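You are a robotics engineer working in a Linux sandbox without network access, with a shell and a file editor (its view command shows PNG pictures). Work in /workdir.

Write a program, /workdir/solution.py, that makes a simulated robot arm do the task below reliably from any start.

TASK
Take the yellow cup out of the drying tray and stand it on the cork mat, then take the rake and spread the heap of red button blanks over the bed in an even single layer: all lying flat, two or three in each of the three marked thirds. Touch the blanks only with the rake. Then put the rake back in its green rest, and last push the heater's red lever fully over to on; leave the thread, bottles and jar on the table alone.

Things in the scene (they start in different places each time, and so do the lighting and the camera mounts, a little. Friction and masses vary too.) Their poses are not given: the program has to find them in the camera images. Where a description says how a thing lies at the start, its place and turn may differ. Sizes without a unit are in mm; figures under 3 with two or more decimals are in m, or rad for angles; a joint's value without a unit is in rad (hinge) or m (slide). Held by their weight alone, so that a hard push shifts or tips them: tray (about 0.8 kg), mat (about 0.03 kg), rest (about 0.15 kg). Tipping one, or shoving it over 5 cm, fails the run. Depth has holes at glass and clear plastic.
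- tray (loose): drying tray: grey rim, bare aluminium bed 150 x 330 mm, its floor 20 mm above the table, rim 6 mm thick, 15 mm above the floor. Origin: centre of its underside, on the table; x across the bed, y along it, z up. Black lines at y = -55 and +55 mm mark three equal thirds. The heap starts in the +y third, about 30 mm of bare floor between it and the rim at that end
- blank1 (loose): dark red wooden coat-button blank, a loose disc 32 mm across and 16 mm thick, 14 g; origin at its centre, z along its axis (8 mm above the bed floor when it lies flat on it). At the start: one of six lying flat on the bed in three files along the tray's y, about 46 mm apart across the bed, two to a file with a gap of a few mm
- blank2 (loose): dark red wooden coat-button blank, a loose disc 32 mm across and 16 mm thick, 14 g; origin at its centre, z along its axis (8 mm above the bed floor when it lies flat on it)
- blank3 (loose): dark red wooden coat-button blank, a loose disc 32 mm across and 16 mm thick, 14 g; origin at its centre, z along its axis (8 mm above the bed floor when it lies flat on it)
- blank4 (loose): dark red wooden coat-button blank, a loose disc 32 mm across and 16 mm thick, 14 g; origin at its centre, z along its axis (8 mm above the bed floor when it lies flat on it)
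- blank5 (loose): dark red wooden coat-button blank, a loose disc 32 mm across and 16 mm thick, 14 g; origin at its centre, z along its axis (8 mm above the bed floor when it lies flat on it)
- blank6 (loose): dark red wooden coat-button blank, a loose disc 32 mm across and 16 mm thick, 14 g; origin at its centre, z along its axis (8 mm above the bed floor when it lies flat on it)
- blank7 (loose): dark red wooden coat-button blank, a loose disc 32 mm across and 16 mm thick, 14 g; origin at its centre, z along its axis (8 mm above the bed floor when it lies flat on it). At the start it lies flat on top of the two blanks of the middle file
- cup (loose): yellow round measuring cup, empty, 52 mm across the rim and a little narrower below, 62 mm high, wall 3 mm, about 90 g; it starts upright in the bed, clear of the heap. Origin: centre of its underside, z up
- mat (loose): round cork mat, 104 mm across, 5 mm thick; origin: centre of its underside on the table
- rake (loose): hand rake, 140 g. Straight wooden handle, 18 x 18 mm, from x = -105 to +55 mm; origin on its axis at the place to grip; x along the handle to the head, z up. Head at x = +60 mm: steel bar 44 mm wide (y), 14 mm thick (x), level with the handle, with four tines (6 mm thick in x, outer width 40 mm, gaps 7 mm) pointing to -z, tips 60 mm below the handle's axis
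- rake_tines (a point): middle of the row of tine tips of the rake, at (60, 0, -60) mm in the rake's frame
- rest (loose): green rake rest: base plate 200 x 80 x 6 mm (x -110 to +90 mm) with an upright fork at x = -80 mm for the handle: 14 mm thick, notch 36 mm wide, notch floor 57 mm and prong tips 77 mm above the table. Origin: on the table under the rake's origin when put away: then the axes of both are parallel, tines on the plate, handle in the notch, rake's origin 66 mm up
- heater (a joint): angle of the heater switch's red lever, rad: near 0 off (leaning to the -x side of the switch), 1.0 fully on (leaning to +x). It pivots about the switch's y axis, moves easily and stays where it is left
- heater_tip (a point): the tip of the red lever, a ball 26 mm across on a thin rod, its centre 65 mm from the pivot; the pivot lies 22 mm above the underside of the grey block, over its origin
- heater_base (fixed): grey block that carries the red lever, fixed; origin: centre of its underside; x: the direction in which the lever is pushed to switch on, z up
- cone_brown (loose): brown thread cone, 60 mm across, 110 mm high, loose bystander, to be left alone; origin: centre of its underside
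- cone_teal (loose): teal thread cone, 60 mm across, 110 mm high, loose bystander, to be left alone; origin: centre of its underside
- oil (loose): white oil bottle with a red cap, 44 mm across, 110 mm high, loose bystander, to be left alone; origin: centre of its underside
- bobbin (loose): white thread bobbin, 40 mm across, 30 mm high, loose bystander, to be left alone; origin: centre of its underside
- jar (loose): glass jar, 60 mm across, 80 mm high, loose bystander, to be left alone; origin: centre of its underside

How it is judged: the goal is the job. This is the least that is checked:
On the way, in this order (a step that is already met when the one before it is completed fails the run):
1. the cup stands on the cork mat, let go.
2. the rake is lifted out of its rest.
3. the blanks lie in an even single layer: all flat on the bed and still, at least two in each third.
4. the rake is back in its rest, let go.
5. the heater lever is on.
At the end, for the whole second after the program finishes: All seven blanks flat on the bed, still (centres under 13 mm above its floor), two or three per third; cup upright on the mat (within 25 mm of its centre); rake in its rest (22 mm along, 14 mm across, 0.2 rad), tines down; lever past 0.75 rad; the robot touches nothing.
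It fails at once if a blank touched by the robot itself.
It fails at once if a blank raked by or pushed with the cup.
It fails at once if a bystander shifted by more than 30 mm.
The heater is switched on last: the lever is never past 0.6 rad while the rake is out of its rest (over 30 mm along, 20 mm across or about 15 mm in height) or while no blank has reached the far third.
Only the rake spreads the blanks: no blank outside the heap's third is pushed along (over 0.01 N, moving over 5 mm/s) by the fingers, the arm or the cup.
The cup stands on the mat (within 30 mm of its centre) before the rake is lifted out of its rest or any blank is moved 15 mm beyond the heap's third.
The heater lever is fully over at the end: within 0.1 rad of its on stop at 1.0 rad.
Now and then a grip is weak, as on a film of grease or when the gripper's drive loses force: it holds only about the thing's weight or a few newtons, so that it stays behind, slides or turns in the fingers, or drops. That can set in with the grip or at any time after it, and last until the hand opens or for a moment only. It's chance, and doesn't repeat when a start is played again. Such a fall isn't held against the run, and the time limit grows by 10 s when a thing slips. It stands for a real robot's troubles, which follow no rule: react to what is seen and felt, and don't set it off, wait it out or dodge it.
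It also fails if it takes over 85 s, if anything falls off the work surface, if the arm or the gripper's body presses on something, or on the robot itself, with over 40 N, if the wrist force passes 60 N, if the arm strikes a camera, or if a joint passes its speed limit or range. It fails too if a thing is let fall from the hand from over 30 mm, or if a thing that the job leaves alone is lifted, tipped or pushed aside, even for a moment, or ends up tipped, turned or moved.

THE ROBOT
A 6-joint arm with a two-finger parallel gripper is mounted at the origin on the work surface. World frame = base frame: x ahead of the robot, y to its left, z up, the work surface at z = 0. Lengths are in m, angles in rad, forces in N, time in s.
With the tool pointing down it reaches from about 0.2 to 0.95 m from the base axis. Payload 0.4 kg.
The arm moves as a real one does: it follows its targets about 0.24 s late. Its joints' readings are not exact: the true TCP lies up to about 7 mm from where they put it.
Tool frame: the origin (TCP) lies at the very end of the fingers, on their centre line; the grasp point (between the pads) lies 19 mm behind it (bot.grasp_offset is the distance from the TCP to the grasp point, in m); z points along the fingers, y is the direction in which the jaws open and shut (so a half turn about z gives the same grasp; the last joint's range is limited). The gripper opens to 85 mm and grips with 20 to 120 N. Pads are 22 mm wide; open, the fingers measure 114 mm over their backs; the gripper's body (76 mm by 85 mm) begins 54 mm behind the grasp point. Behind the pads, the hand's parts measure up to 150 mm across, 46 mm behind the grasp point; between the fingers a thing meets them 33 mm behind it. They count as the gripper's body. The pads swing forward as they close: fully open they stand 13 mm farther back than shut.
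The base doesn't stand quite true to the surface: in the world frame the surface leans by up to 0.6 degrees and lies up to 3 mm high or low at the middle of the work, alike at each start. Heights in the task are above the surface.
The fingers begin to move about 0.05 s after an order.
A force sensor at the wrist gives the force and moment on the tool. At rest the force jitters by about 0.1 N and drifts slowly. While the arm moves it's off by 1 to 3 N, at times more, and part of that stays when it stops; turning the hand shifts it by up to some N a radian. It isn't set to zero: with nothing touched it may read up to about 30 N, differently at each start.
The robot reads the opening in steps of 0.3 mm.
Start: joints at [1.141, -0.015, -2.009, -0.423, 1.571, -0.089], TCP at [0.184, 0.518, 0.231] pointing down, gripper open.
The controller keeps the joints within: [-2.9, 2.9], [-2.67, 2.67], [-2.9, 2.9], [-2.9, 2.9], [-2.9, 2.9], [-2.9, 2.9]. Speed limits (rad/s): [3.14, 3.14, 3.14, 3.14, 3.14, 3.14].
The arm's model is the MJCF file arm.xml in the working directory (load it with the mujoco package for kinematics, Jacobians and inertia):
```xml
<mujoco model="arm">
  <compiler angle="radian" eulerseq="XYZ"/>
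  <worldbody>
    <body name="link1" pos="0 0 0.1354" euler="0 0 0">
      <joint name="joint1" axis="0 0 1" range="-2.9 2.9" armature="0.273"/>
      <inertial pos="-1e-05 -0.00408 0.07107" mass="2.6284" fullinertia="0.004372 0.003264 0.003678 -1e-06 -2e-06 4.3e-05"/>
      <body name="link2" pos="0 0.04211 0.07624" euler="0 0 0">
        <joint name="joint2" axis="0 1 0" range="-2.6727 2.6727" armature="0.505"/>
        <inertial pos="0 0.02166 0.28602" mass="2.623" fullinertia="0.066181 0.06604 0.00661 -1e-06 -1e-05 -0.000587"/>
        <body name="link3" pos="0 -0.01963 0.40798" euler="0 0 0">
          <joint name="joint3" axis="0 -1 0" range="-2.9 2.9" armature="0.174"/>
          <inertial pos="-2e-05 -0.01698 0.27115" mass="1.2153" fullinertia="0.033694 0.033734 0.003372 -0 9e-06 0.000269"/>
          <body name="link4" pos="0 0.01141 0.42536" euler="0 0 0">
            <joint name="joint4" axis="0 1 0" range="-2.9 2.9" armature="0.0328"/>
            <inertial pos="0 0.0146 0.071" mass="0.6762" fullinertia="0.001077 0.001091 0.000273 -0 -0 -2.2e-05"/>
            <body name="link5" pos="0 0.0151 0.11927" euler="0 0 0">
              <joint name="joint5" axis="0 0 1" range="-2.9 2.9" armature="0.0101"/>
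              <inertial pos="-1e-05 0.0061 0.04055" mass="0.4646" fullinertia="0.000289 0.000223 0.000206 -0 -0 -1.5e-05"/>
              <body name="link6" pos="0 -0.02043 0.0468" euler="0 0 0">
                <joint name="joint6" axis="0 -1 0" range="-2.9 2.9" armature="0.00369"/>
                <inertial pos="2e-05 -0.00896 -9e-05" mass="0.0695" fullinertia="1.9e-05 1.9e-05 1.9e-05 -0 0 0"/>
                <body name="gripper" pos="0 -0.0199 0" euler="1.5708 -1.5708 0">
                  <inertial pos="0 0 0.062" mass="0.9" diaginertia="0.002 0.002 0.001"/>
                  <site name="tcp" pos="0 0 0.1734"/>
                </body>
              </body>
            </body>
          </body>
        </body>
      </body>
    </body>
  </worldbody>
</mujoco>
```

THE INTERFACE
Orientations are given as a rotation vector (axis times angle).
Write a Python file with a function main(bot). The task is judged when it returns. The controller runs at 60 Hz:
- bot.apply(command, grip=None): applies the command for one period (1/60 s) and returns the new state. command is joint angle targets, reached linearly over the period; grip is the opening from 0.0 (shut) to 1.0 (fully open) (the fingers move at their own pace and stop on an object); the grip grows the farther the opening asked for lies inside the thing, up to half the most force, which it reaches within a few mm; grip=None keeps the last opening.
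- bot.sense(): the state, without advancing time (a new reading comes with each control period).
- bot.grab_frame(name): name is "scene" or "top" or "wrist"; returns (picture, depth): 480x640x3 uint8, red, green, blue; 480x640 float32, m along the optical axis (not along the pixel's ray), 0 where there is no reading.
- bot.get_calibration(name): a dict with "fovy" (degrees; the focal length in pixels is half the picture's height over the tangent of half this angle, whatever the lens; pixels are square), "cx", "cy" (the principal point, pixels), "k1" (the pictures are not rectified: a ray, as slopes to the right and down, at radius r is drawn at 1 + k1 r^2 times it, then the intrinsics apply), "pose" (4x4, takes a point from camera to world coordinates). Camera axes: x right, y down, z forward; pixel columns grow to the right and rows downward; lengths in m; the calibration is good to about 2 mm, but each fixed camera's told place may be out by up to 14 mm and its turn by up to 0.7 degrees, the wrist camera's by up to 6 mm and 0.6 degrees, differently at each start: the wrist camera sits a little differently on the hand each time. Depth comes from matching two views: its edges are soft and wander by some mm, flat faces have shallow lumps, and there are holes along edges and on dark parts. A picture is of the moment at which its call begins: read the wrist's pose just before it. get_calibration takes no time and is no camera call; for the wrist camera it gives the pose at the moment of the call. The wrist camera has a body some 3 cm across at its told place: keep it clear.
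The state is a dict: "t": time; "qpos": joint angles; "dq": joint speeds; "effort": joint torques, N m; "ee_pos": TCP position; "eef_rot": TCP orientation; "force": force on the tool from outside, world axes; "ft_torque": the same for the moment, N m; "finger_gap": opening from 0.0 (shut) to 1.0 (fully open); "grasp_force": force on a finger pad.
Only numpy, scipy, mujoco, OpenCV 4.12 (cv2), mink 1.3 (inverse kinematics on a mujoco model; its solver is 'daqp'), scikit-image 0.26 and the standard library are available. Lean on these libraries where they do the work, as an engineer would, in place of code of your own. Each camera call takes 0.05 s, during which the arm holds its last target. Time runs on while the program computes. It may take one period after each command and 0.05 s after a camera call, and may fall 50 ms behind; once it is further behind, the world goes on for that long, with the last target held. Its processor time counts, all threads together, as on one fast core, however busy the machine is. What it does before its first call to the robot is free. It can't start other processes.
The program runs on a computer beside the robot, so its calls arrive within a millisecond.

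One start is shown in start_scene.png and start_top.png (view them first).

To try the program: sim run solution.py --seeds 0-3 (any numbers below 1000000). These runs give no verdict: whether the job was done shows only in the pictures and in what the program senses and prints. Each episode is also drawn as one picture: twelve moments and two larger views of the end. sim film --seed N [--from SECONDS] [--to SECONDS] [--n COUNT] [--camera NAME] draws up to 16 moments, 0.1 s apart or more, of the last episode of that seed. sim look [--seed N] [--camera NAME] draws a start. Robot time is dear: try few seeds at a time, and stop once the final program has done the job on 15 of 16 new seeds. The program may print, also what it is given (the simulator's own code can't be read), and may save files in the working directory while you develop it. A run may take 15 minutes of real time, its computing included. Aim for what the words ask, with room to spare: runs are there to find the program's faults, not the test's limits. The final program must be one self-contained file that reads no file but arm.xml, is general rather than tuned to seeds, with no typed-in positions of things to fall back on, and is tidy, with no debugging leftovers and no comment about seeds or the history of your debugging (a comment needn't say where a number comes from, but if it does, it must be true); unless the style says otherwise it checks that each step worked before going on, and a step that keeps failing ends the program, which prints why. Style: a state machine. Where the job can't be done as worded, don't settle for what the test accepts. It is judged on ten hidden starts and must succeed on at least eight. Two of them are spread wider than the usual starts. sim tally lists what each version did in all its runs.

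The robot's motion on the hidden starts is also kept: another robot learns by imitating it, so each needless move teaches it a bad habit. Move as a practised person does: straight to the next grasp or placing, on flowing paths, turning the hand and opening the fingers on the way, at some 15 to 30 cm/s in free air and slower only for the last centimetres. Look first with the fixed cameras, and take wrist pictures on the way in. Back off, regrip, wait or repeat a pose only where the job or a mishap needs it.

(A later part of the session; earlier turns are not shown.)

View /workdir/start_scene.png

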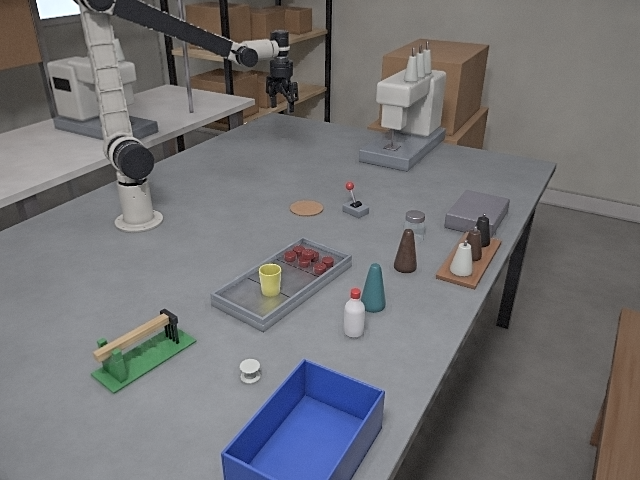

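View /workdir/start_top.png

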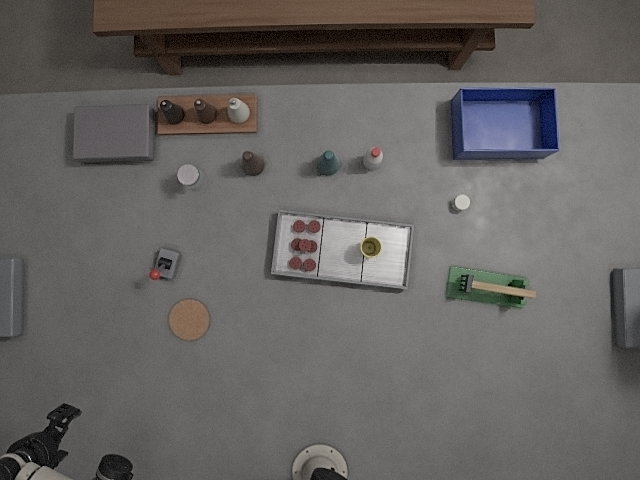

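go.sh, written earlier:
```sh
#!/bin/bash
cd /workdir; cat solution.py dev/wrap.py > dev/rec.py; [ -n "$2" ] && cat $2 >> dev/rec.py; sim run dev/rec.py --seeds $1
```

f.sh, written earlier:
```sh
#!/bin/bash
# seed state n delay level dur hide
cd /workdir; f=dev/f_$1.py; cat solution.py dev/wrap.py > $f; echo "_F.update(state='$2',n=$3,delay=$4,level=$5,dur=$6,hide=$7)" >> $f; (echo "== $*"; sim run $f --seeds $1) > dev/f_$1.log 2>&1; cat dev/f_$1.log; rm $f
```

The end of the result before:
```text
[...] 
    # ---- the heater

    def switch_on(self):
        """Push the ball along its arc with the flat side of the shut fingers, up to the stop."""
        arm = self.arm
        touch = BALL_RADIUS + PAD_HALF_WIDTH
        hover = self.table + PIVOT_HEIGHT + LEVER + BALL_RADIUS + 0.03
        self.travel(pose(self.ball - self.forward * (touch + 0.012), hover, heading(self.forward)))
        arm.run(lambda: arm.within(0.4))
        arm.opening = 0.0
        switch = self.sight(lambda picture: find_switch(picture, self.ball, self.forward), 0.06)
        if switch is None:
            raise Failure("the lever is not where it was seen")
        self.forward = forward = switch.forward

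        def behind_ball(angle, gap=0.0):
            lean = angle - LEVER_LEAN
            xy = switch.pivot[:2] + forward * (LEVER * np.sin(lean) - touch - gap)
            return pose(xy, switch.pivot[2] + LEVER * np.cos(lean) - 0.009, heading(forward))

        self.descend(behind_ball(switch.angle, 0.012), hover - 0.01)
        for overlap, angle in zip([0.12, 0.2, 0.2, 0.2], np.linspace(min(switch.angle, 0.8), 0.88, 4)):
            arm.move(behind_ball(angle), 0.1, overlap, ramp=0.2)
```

```bash
cd /workdir && sed -n 1495,1519p solution.py; awk 'length>120{print FILENAME":"NR": "length}' solution.py; cat dev/wrap.py; cat dev/go.sh; cat dev/f.sh; sim tally | tail -30
```

View /workdir/pics/a.png

```text
            xy = switch.pivot[:2] + forward * (LEVER * np.sin(lean) - touch - gap)
            return pose(xy, switch.pivot[2] + LEVER * np.cos(lean) - 0.009, heading(forward))

        self.descend(behind_ball(switch.angle, 0.012), hover - 0.01)
        for overlap, angle in zip([0.12, 0.2, 0.2, 0.2], np.linspace(min(switch.angle, 0.8), 0.88, 4)):
            arm.move(behind_ball(angle), 0.1, overlap, ramp=0.2)
        arm.move(raised(behind_ball(1.0, -0.005), arm.goal[2]), 0.014, overlap=0.1, ramp=0.15)
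        arm.run(lambda: (arm.pose - behind_ball(0.7))[:2] @ forward > 0)
        at_stop = arm.feel(-np.r_[forward, 0], 4.0)

        arm.move(raised(behind_ball(1.0, 0.025), hover), BRISK)
        arm.settle(0.015)
        switch = find_switch(self.picture(), switch.pivot, forward)
        if switch is not None:
            self.ball = switch.ball[:2]
        if switch is None or switch.angle < (0.88 if at_stop else 0.95):
            return self.retry(self.switch_on, "the lever is not fully over")
        return None


def main(bot):
    try:
        Job(bot).run()
    except Failure as failure:
        print(f"Stopped: {failure}.")
solution.py:477: 123
solution.py:1257: 121
solution.py:1310: 124

# ---- development wrapper: records everything
import pickle as _pk, os as _os, traceback as _tb, time as _time
_main=main
class _Rec:
    def __init__(s,b): s.b=b;s.log=[];s.fr=[];s.grasp_offset=b.grasp_offset
    def sense(s): return s.b.sense()
    def get_calibration(s,n): return s.b.get_calibration(n)
    def apply(s,c,g=None):
        g=_fault(s,g)
        r=s.b.apply(c,g)
        if _F.get('on') and _F['hide'] and r['grasp_force']>0.05: _F['gf']=r['grasp_force'];r=dict(r,grasp_force=61.)
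        else: _F['gf']=r['grasp_force']
        s.log.append((r,np.array(c),g));return r
    def grab_frame(s,n):
        st=s.b.sense();c=s.b.get_calibration(n);r=s.b.grab_frame(n);s.fr.append((n,st,c,r[0],r[1]));return r
_F={}
def _fault(s,g):
    if not _F.get('state') or _F.get('over'): return g
    st=s.b.sense();t=st['t']
    if 't0' not in _F and _cur[0]==_F['state'] and _cur[1]!=_F.get('last'):
        _F['last']=_cur[1];_F['n']-=1
        if _F['n']==0: _F['t0']=_cur[1]+_F['delay']
    if t<_F.get('t0',1e9): return g
    if not _F.get('on'):
        _F['on']=1;_F['g']=g;_F['c']=st['finger_gap']+(0.6 if g<.2 else 0.3)/85;print('  FAULT at %.2f'%t,st['ee_pos'].round(3))
    if g>_F['g']+.05 or t>_F['t0']+_F['dur']: _F['over']=1;_F['on']=0;return g
    if _F['level']==0: return _F['c']+5/85
    if t>_F['t0']+.12 and _F['gf']>0.01: _F['c']+=np.clip(_F['gf']-_F['level'],-3,8)*.008/85
    elif t>_F['t0']+.12: _F['c']-=.1/85
    return _F['c']
def _trace(name,after=None):
    f=getattr(Job,name)
    def g(self,*a):
        _cur[:]=[name,self.arm.clock,self]
        if name=='rake_stroke':
            fl,pr=self.bed.likely_blanks();print('  %.1f'%self.arm.clock,'stroke',np.rint(np.array(self.stroke.path)*1e3).astype(int).tolist(),self.stroke.height,'flat',np.rint(np.array(fl)*1e3).astype(int).tolist(),'proud',[(np.rint(p.xy*1e3).tolist(),p.axis) for p in pr])
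        elif name=='return_rake': print('  %.1f'%self.arm.clock,'return',sorted(np.rint(np.array(self.bed.blanks()[0])*1e3).astype(int).tolist(),key=lambda p:p[1]))
        else: _seq.append('%s %.1f'%(name,self.arm.clock))
        return f(self,*a)
    g.__name__=name;setattr(Job,name,g)
_seq=[];_cur=[None,0,None]
for _n in 'approach_tray take_cup grip_cup place_cup leave_cup save_cup seek_cup take_rake grip_rake lift_rake survey rake_stroke return_rake leave_rake save_rake seek_rake stand_rake_up stand_cup_up switch_on'.split(): _trace(_n)

def main(bot):
    r=_Rec(bot)
    try: _main(r)
    except Exception: print(_tb.format_exc())
    print(', '.join(_seq));t=bot.sense()['t'];r.grab_frame('top');r.grab_frame('scene')
    name='/workdir/data/r%d_%d.pkl'%(_time.time()%100000,_os.getpid()%1000);print('done at',round(t,1),name)
    _pk.dump((r.log,[(n,s,c,i[::1+(n=='wrist'),::1+(n=='wrist')].copy(),(d*2e4).clip(0,65535).astype(np.uint16)[::1+(n=='wrist'),::1+(n=='wrist')].copy()) for n,s,c,i,d in r.fr]),open(name,'wb'))
#!/bin/bash
cd /workdir; cat solution.py dev/wrap.py > dev/rec.py; [ -n "$2" ] && cat $2 >> dev/rec.py; sim run dev/rec.py --seeds $1
#!/bin/bash
# seed state n delay level dur hide
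cd /workdir; f=dev/f_$1.py; cat solution.py dev/wrap.py > $f; echo "_F.update(state='$2',n=$3,delay=$4,level=$5,dur=$6,hide=$7)" >> $f; (echo "== $*"; sim run $f --seeds $1) > dev/f_$1.log 2>&1; cat dev/f_$1.log; rm $f
versions 1-7: 26 runs
version 8, dev/f_6.py: 1 runs, on seeds 6; peak wrist force 16 N, highest fall 36 mm, largest shift of a thing to be left alone 0 mm
version 9, dev/f_7.py: 1 runs, on seeds 7; peak wrist force 13 N, highest fall 3 mm, largest shift of a thing to be left alone 0 mm
version 10, dev/f_8.py: 1 runs, on seeds 8; peak wrist force 12 N, highest fall 7 mm, largest shift of a thing to be left alone 0 mm
version 11, dev/f_9.py: 1 runs, on seeds 9; peak wrist force 12 N, highest fall 2 mm, largest shift of a thing to be left alone 0 mm
version 12, dev/f_12.py: 1 runs, on seeds 12; peak wrist force 5 N, highest fall 13 mm, largest shift of a thing to be left alone 0 mm
version 13, dev/f_10.py: 1 runs, on seeds 10; peak wrist force 4 N, highest fall 46 mm, largest shift of a thing to be left alone 4 mm
version 14, dev/f_11.py: 1 runs, on seeds 11; peak wrist force 6 N, highest fall 26 mm, largest shift of a thing to be left alone 0 mm
version 15, dev/f_13.py: 1 runs, on seeds 13; peak wrist force 4 N, highest fall 46 mm, largest shift of a thing to be left alone 0 mm
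version 16, dev/f_13.py: 1 runs, on seeds 13; peak wrist force 12 N, highest fall 34 mm, largest shift of a thing to be left alone 0 mm
version 17, dev/f_12.py: 1 runs, on seeds 12; peak wrist force 9 N, highest fall 23 mm, largest shift of a thing to be left alone 0 mm
version 18, dev/f_10.py: 1 runs, on seeds 10; peak wrist force 10 N, highest fall 41 mm, largest shift of a thing to be left alone 5 mm
version 19, dev/f_11.py: 1 runs, on seeds 11; peak wrist force 11 N, highest fall 23 mm, largest shift of a thing to be left alone 0 mm
The program as it stands hasn't run.
```

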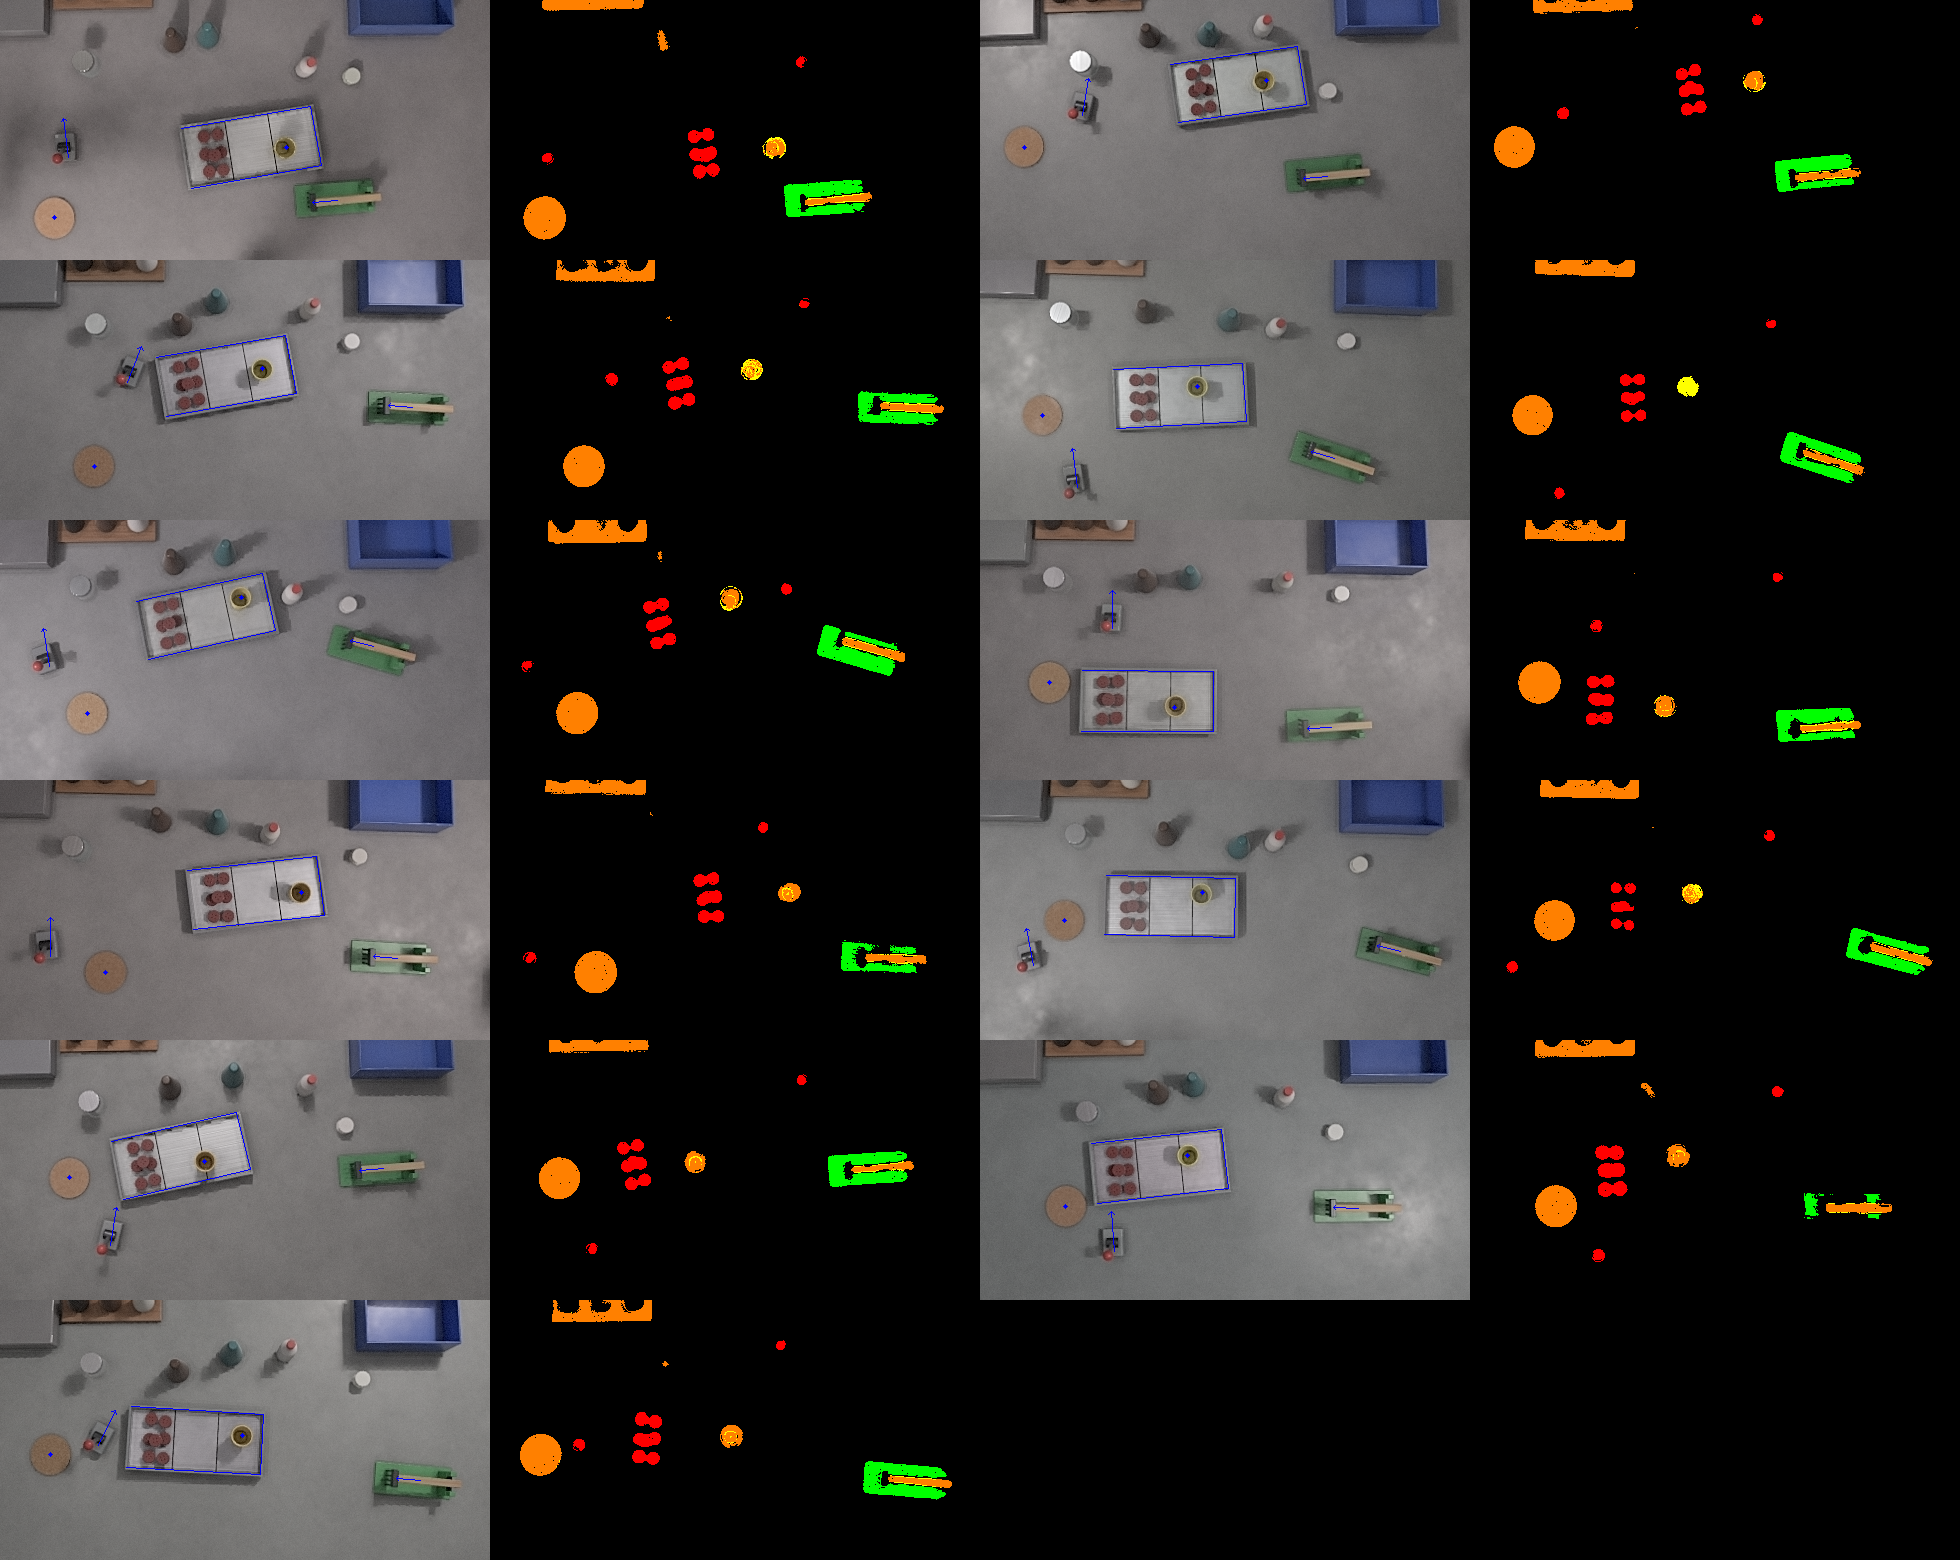

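```bash
cd /workdir && cp solution.py dev/v_before_tidy.py && PYTHONPATH=dev python3 - <<'E'
from ed import *
rep('''    patches = picture.blobs(picture.yellow & picture.smooth() & picture.between(0.012, 0.1) & picture.near(near, 0.1), 500)
''','''    mask = picture.yellow & picture.smooth() & picture.between(0.012, 0.1)
    patches = picture.blobs(mask & picture.near(near, 0.1), 500)
''')
rep('''        self.table = 0.0            # its height, as last seen from the wrist
''','''        self.bed = self.obstacles = None
        self.cup = self.mat = None  # where they stand
        self.ball = None            # where the lever's ball is
        self.forward = None         # the direction in which it is pushed
        self.rake = None            # its frame, when last seen out of the hand
        self.rest = None            # the rake's frame when it is put away
        self.table = 0.0            # its height, as last seen from the wrist
        self.top_table = 0.0        # the same, as the top camera sees it
        self.top_error = None       # the shift from what the top camera sees to what the wrist sees
        self.cup_rim = self.cup_grip = self.fallen_cup = None
''')
rep('''        self.rest = None            # the rake's frame when it is put away
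        self.stroke = None
''','''        self.stroke = None
''')
rep('''        taken = np.r_[self.obstacles.points[:, :2], [self.mat, self.mat + 0.03 * unit(-self.mat)],
                      transform(self.rest_guess, np.array([[0.09, 0, 0], [0, 0, 0]]))[:, :2]]
''','''        rest = self.rake if self.rest is None else self.rest
        plate = transform(rest, np.array([[0, 0, 0], [REST_FRONT, 0, 0]]))[:, :2]
        mat = self.mat + 0.6 * MAT_RADIUS * direction(np.linspace(0, 2 * np.pi, 9)).T
        taken = np.r_[self.obstacles.points[:, :2], plate, mat]
''')
rep('''        self.rest_guess = self.rake
''','')
rep('''        """Grip a fallen thing at a spot with the hand leaning one way, turn it a quarter about the jaws'
        axis (the thing's x), and set it down with the hand leaning the other way. Returns its new frame."""
        arm = self.arm
        opening = width + 0.028
        upper = np.array([0, np.sign(lying[2, 1]), 0])
''','''        """Grip a fallen thing at a spot with the hand leaning one way, turn it a quarter about the jaws'
        axis (the thing's x), and set it down with the hand leaning the other way. Returns its new frame.
        The spot is in the thing's frame, its y counted towards the side that now lies uppermost."""
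        arm = self.arm
        opening = width + 0.028
        upper = np.array([0, np.sign(lying[2, 1]), 0])
        spot = spot * [1, upper[1], 1]
''')
rep("spot * (upper + [1, 0, 1]) + depth * z","spot + depth * z")
rep('''        grounds = [np.r_[self.mat, self.table + MAT_THICK]] + [np.r_[spot, self.table] for spot in self.bare_spots(0.08)]
''','''        grounds = [np.r_[self.mat, self.table + MAT_THICK]]
        grounds += [np.r_[spot, self.table] for spot in self.bare_spots(0.08)]
''')
rep('''        level = level_frame(np.r_[self.rake[:2, 3], self.table + FLOOR + HOVER_HEIGHT - TINES[2]], heading(self.rake[:, 0]))
        arm.move(self.hand_for(level), 0.2)
''','''        above = np.r_[self.rake[:2, 3], self.table + FLOOR + HOVER_HEIGHT - TINES[2]]
        arm.move(self.hand_for(level_frame(above, heading(self.rake[:, 0]))), 0.2)
''')
rep('''        self.rake = self.stand_up(self.rake, np.array([TINES[0], 0.012, -0.038]), (0.007, 0.002), 0.008,
                                  places, self.ground_under(transform(self.rake, 0.8 * TINES + [0.012, 0, 0])))
''','''        spot = np.array([TINES[0], 0.012, -0.038])
        ground = self.ground_under(transform(self.rake, np.array([TINES[0], 0.0, -0.048])))
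        self.rake = self.stand_up(self.rake, spot, (0.007, 0.002), 0.008, places, ground)
''')
rep('''        if mat is None:
            raise Failure("the mat is not where it was seen")
        self.mat = self.cup = mat[:2]
''','''        if mat is None:     # hidden by the cup: go by the top camera
            mat = np.r_[self.mat, self.table + MAT_THICK]
        self.mat = self.cup = mat[:2]
''')
rep('''        self.set_down(pose(mat, mat[2] - MAT_THICK + height, yaw), 0.07)
''','''        self.set_down(pose(mat, mat[2] - MAT_THICK + height, yaw), CUP_OPENING)
''')
rep("roomy_yaw(self.mat, height, 0.07, arm.goal[3])","roomy_yaw(self.mat, height, CUP_OPENING, arm.goal[3])")
rep("RAKE_OPENING = 0.045\n","CUP_OPENING, RAKE_OPENING = 0.070, 0.045\n")
save()
E
awk 'length>120{print NR": "length}' solution.py
python3 - <<'E'
import ast,re
s=open('/workdir/solution.py').read()
t=ast.parse(s)
names=set()
for n in ast.walk(t):
    if isinstance(n,(ast.FunctionDef,ast.ClassDef)): names.add(n.name)
    if isinstance(n,ast.Name) and isinstance(n.ctx,ast.Store): names.add(n.id)
    if isinstance(n,ast.Attribute) and isinstance(n.ctx,ast.Store): names.add(n.attr)
    if isinstance(n,ast.alias): names.add(n.name)
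for n in sorted(names):
    if len(re.findall(r'\b'+re.escape(n)+r'\b',s))<2: print('unused',n)
E
```

```text
unused main
unused numpy
```

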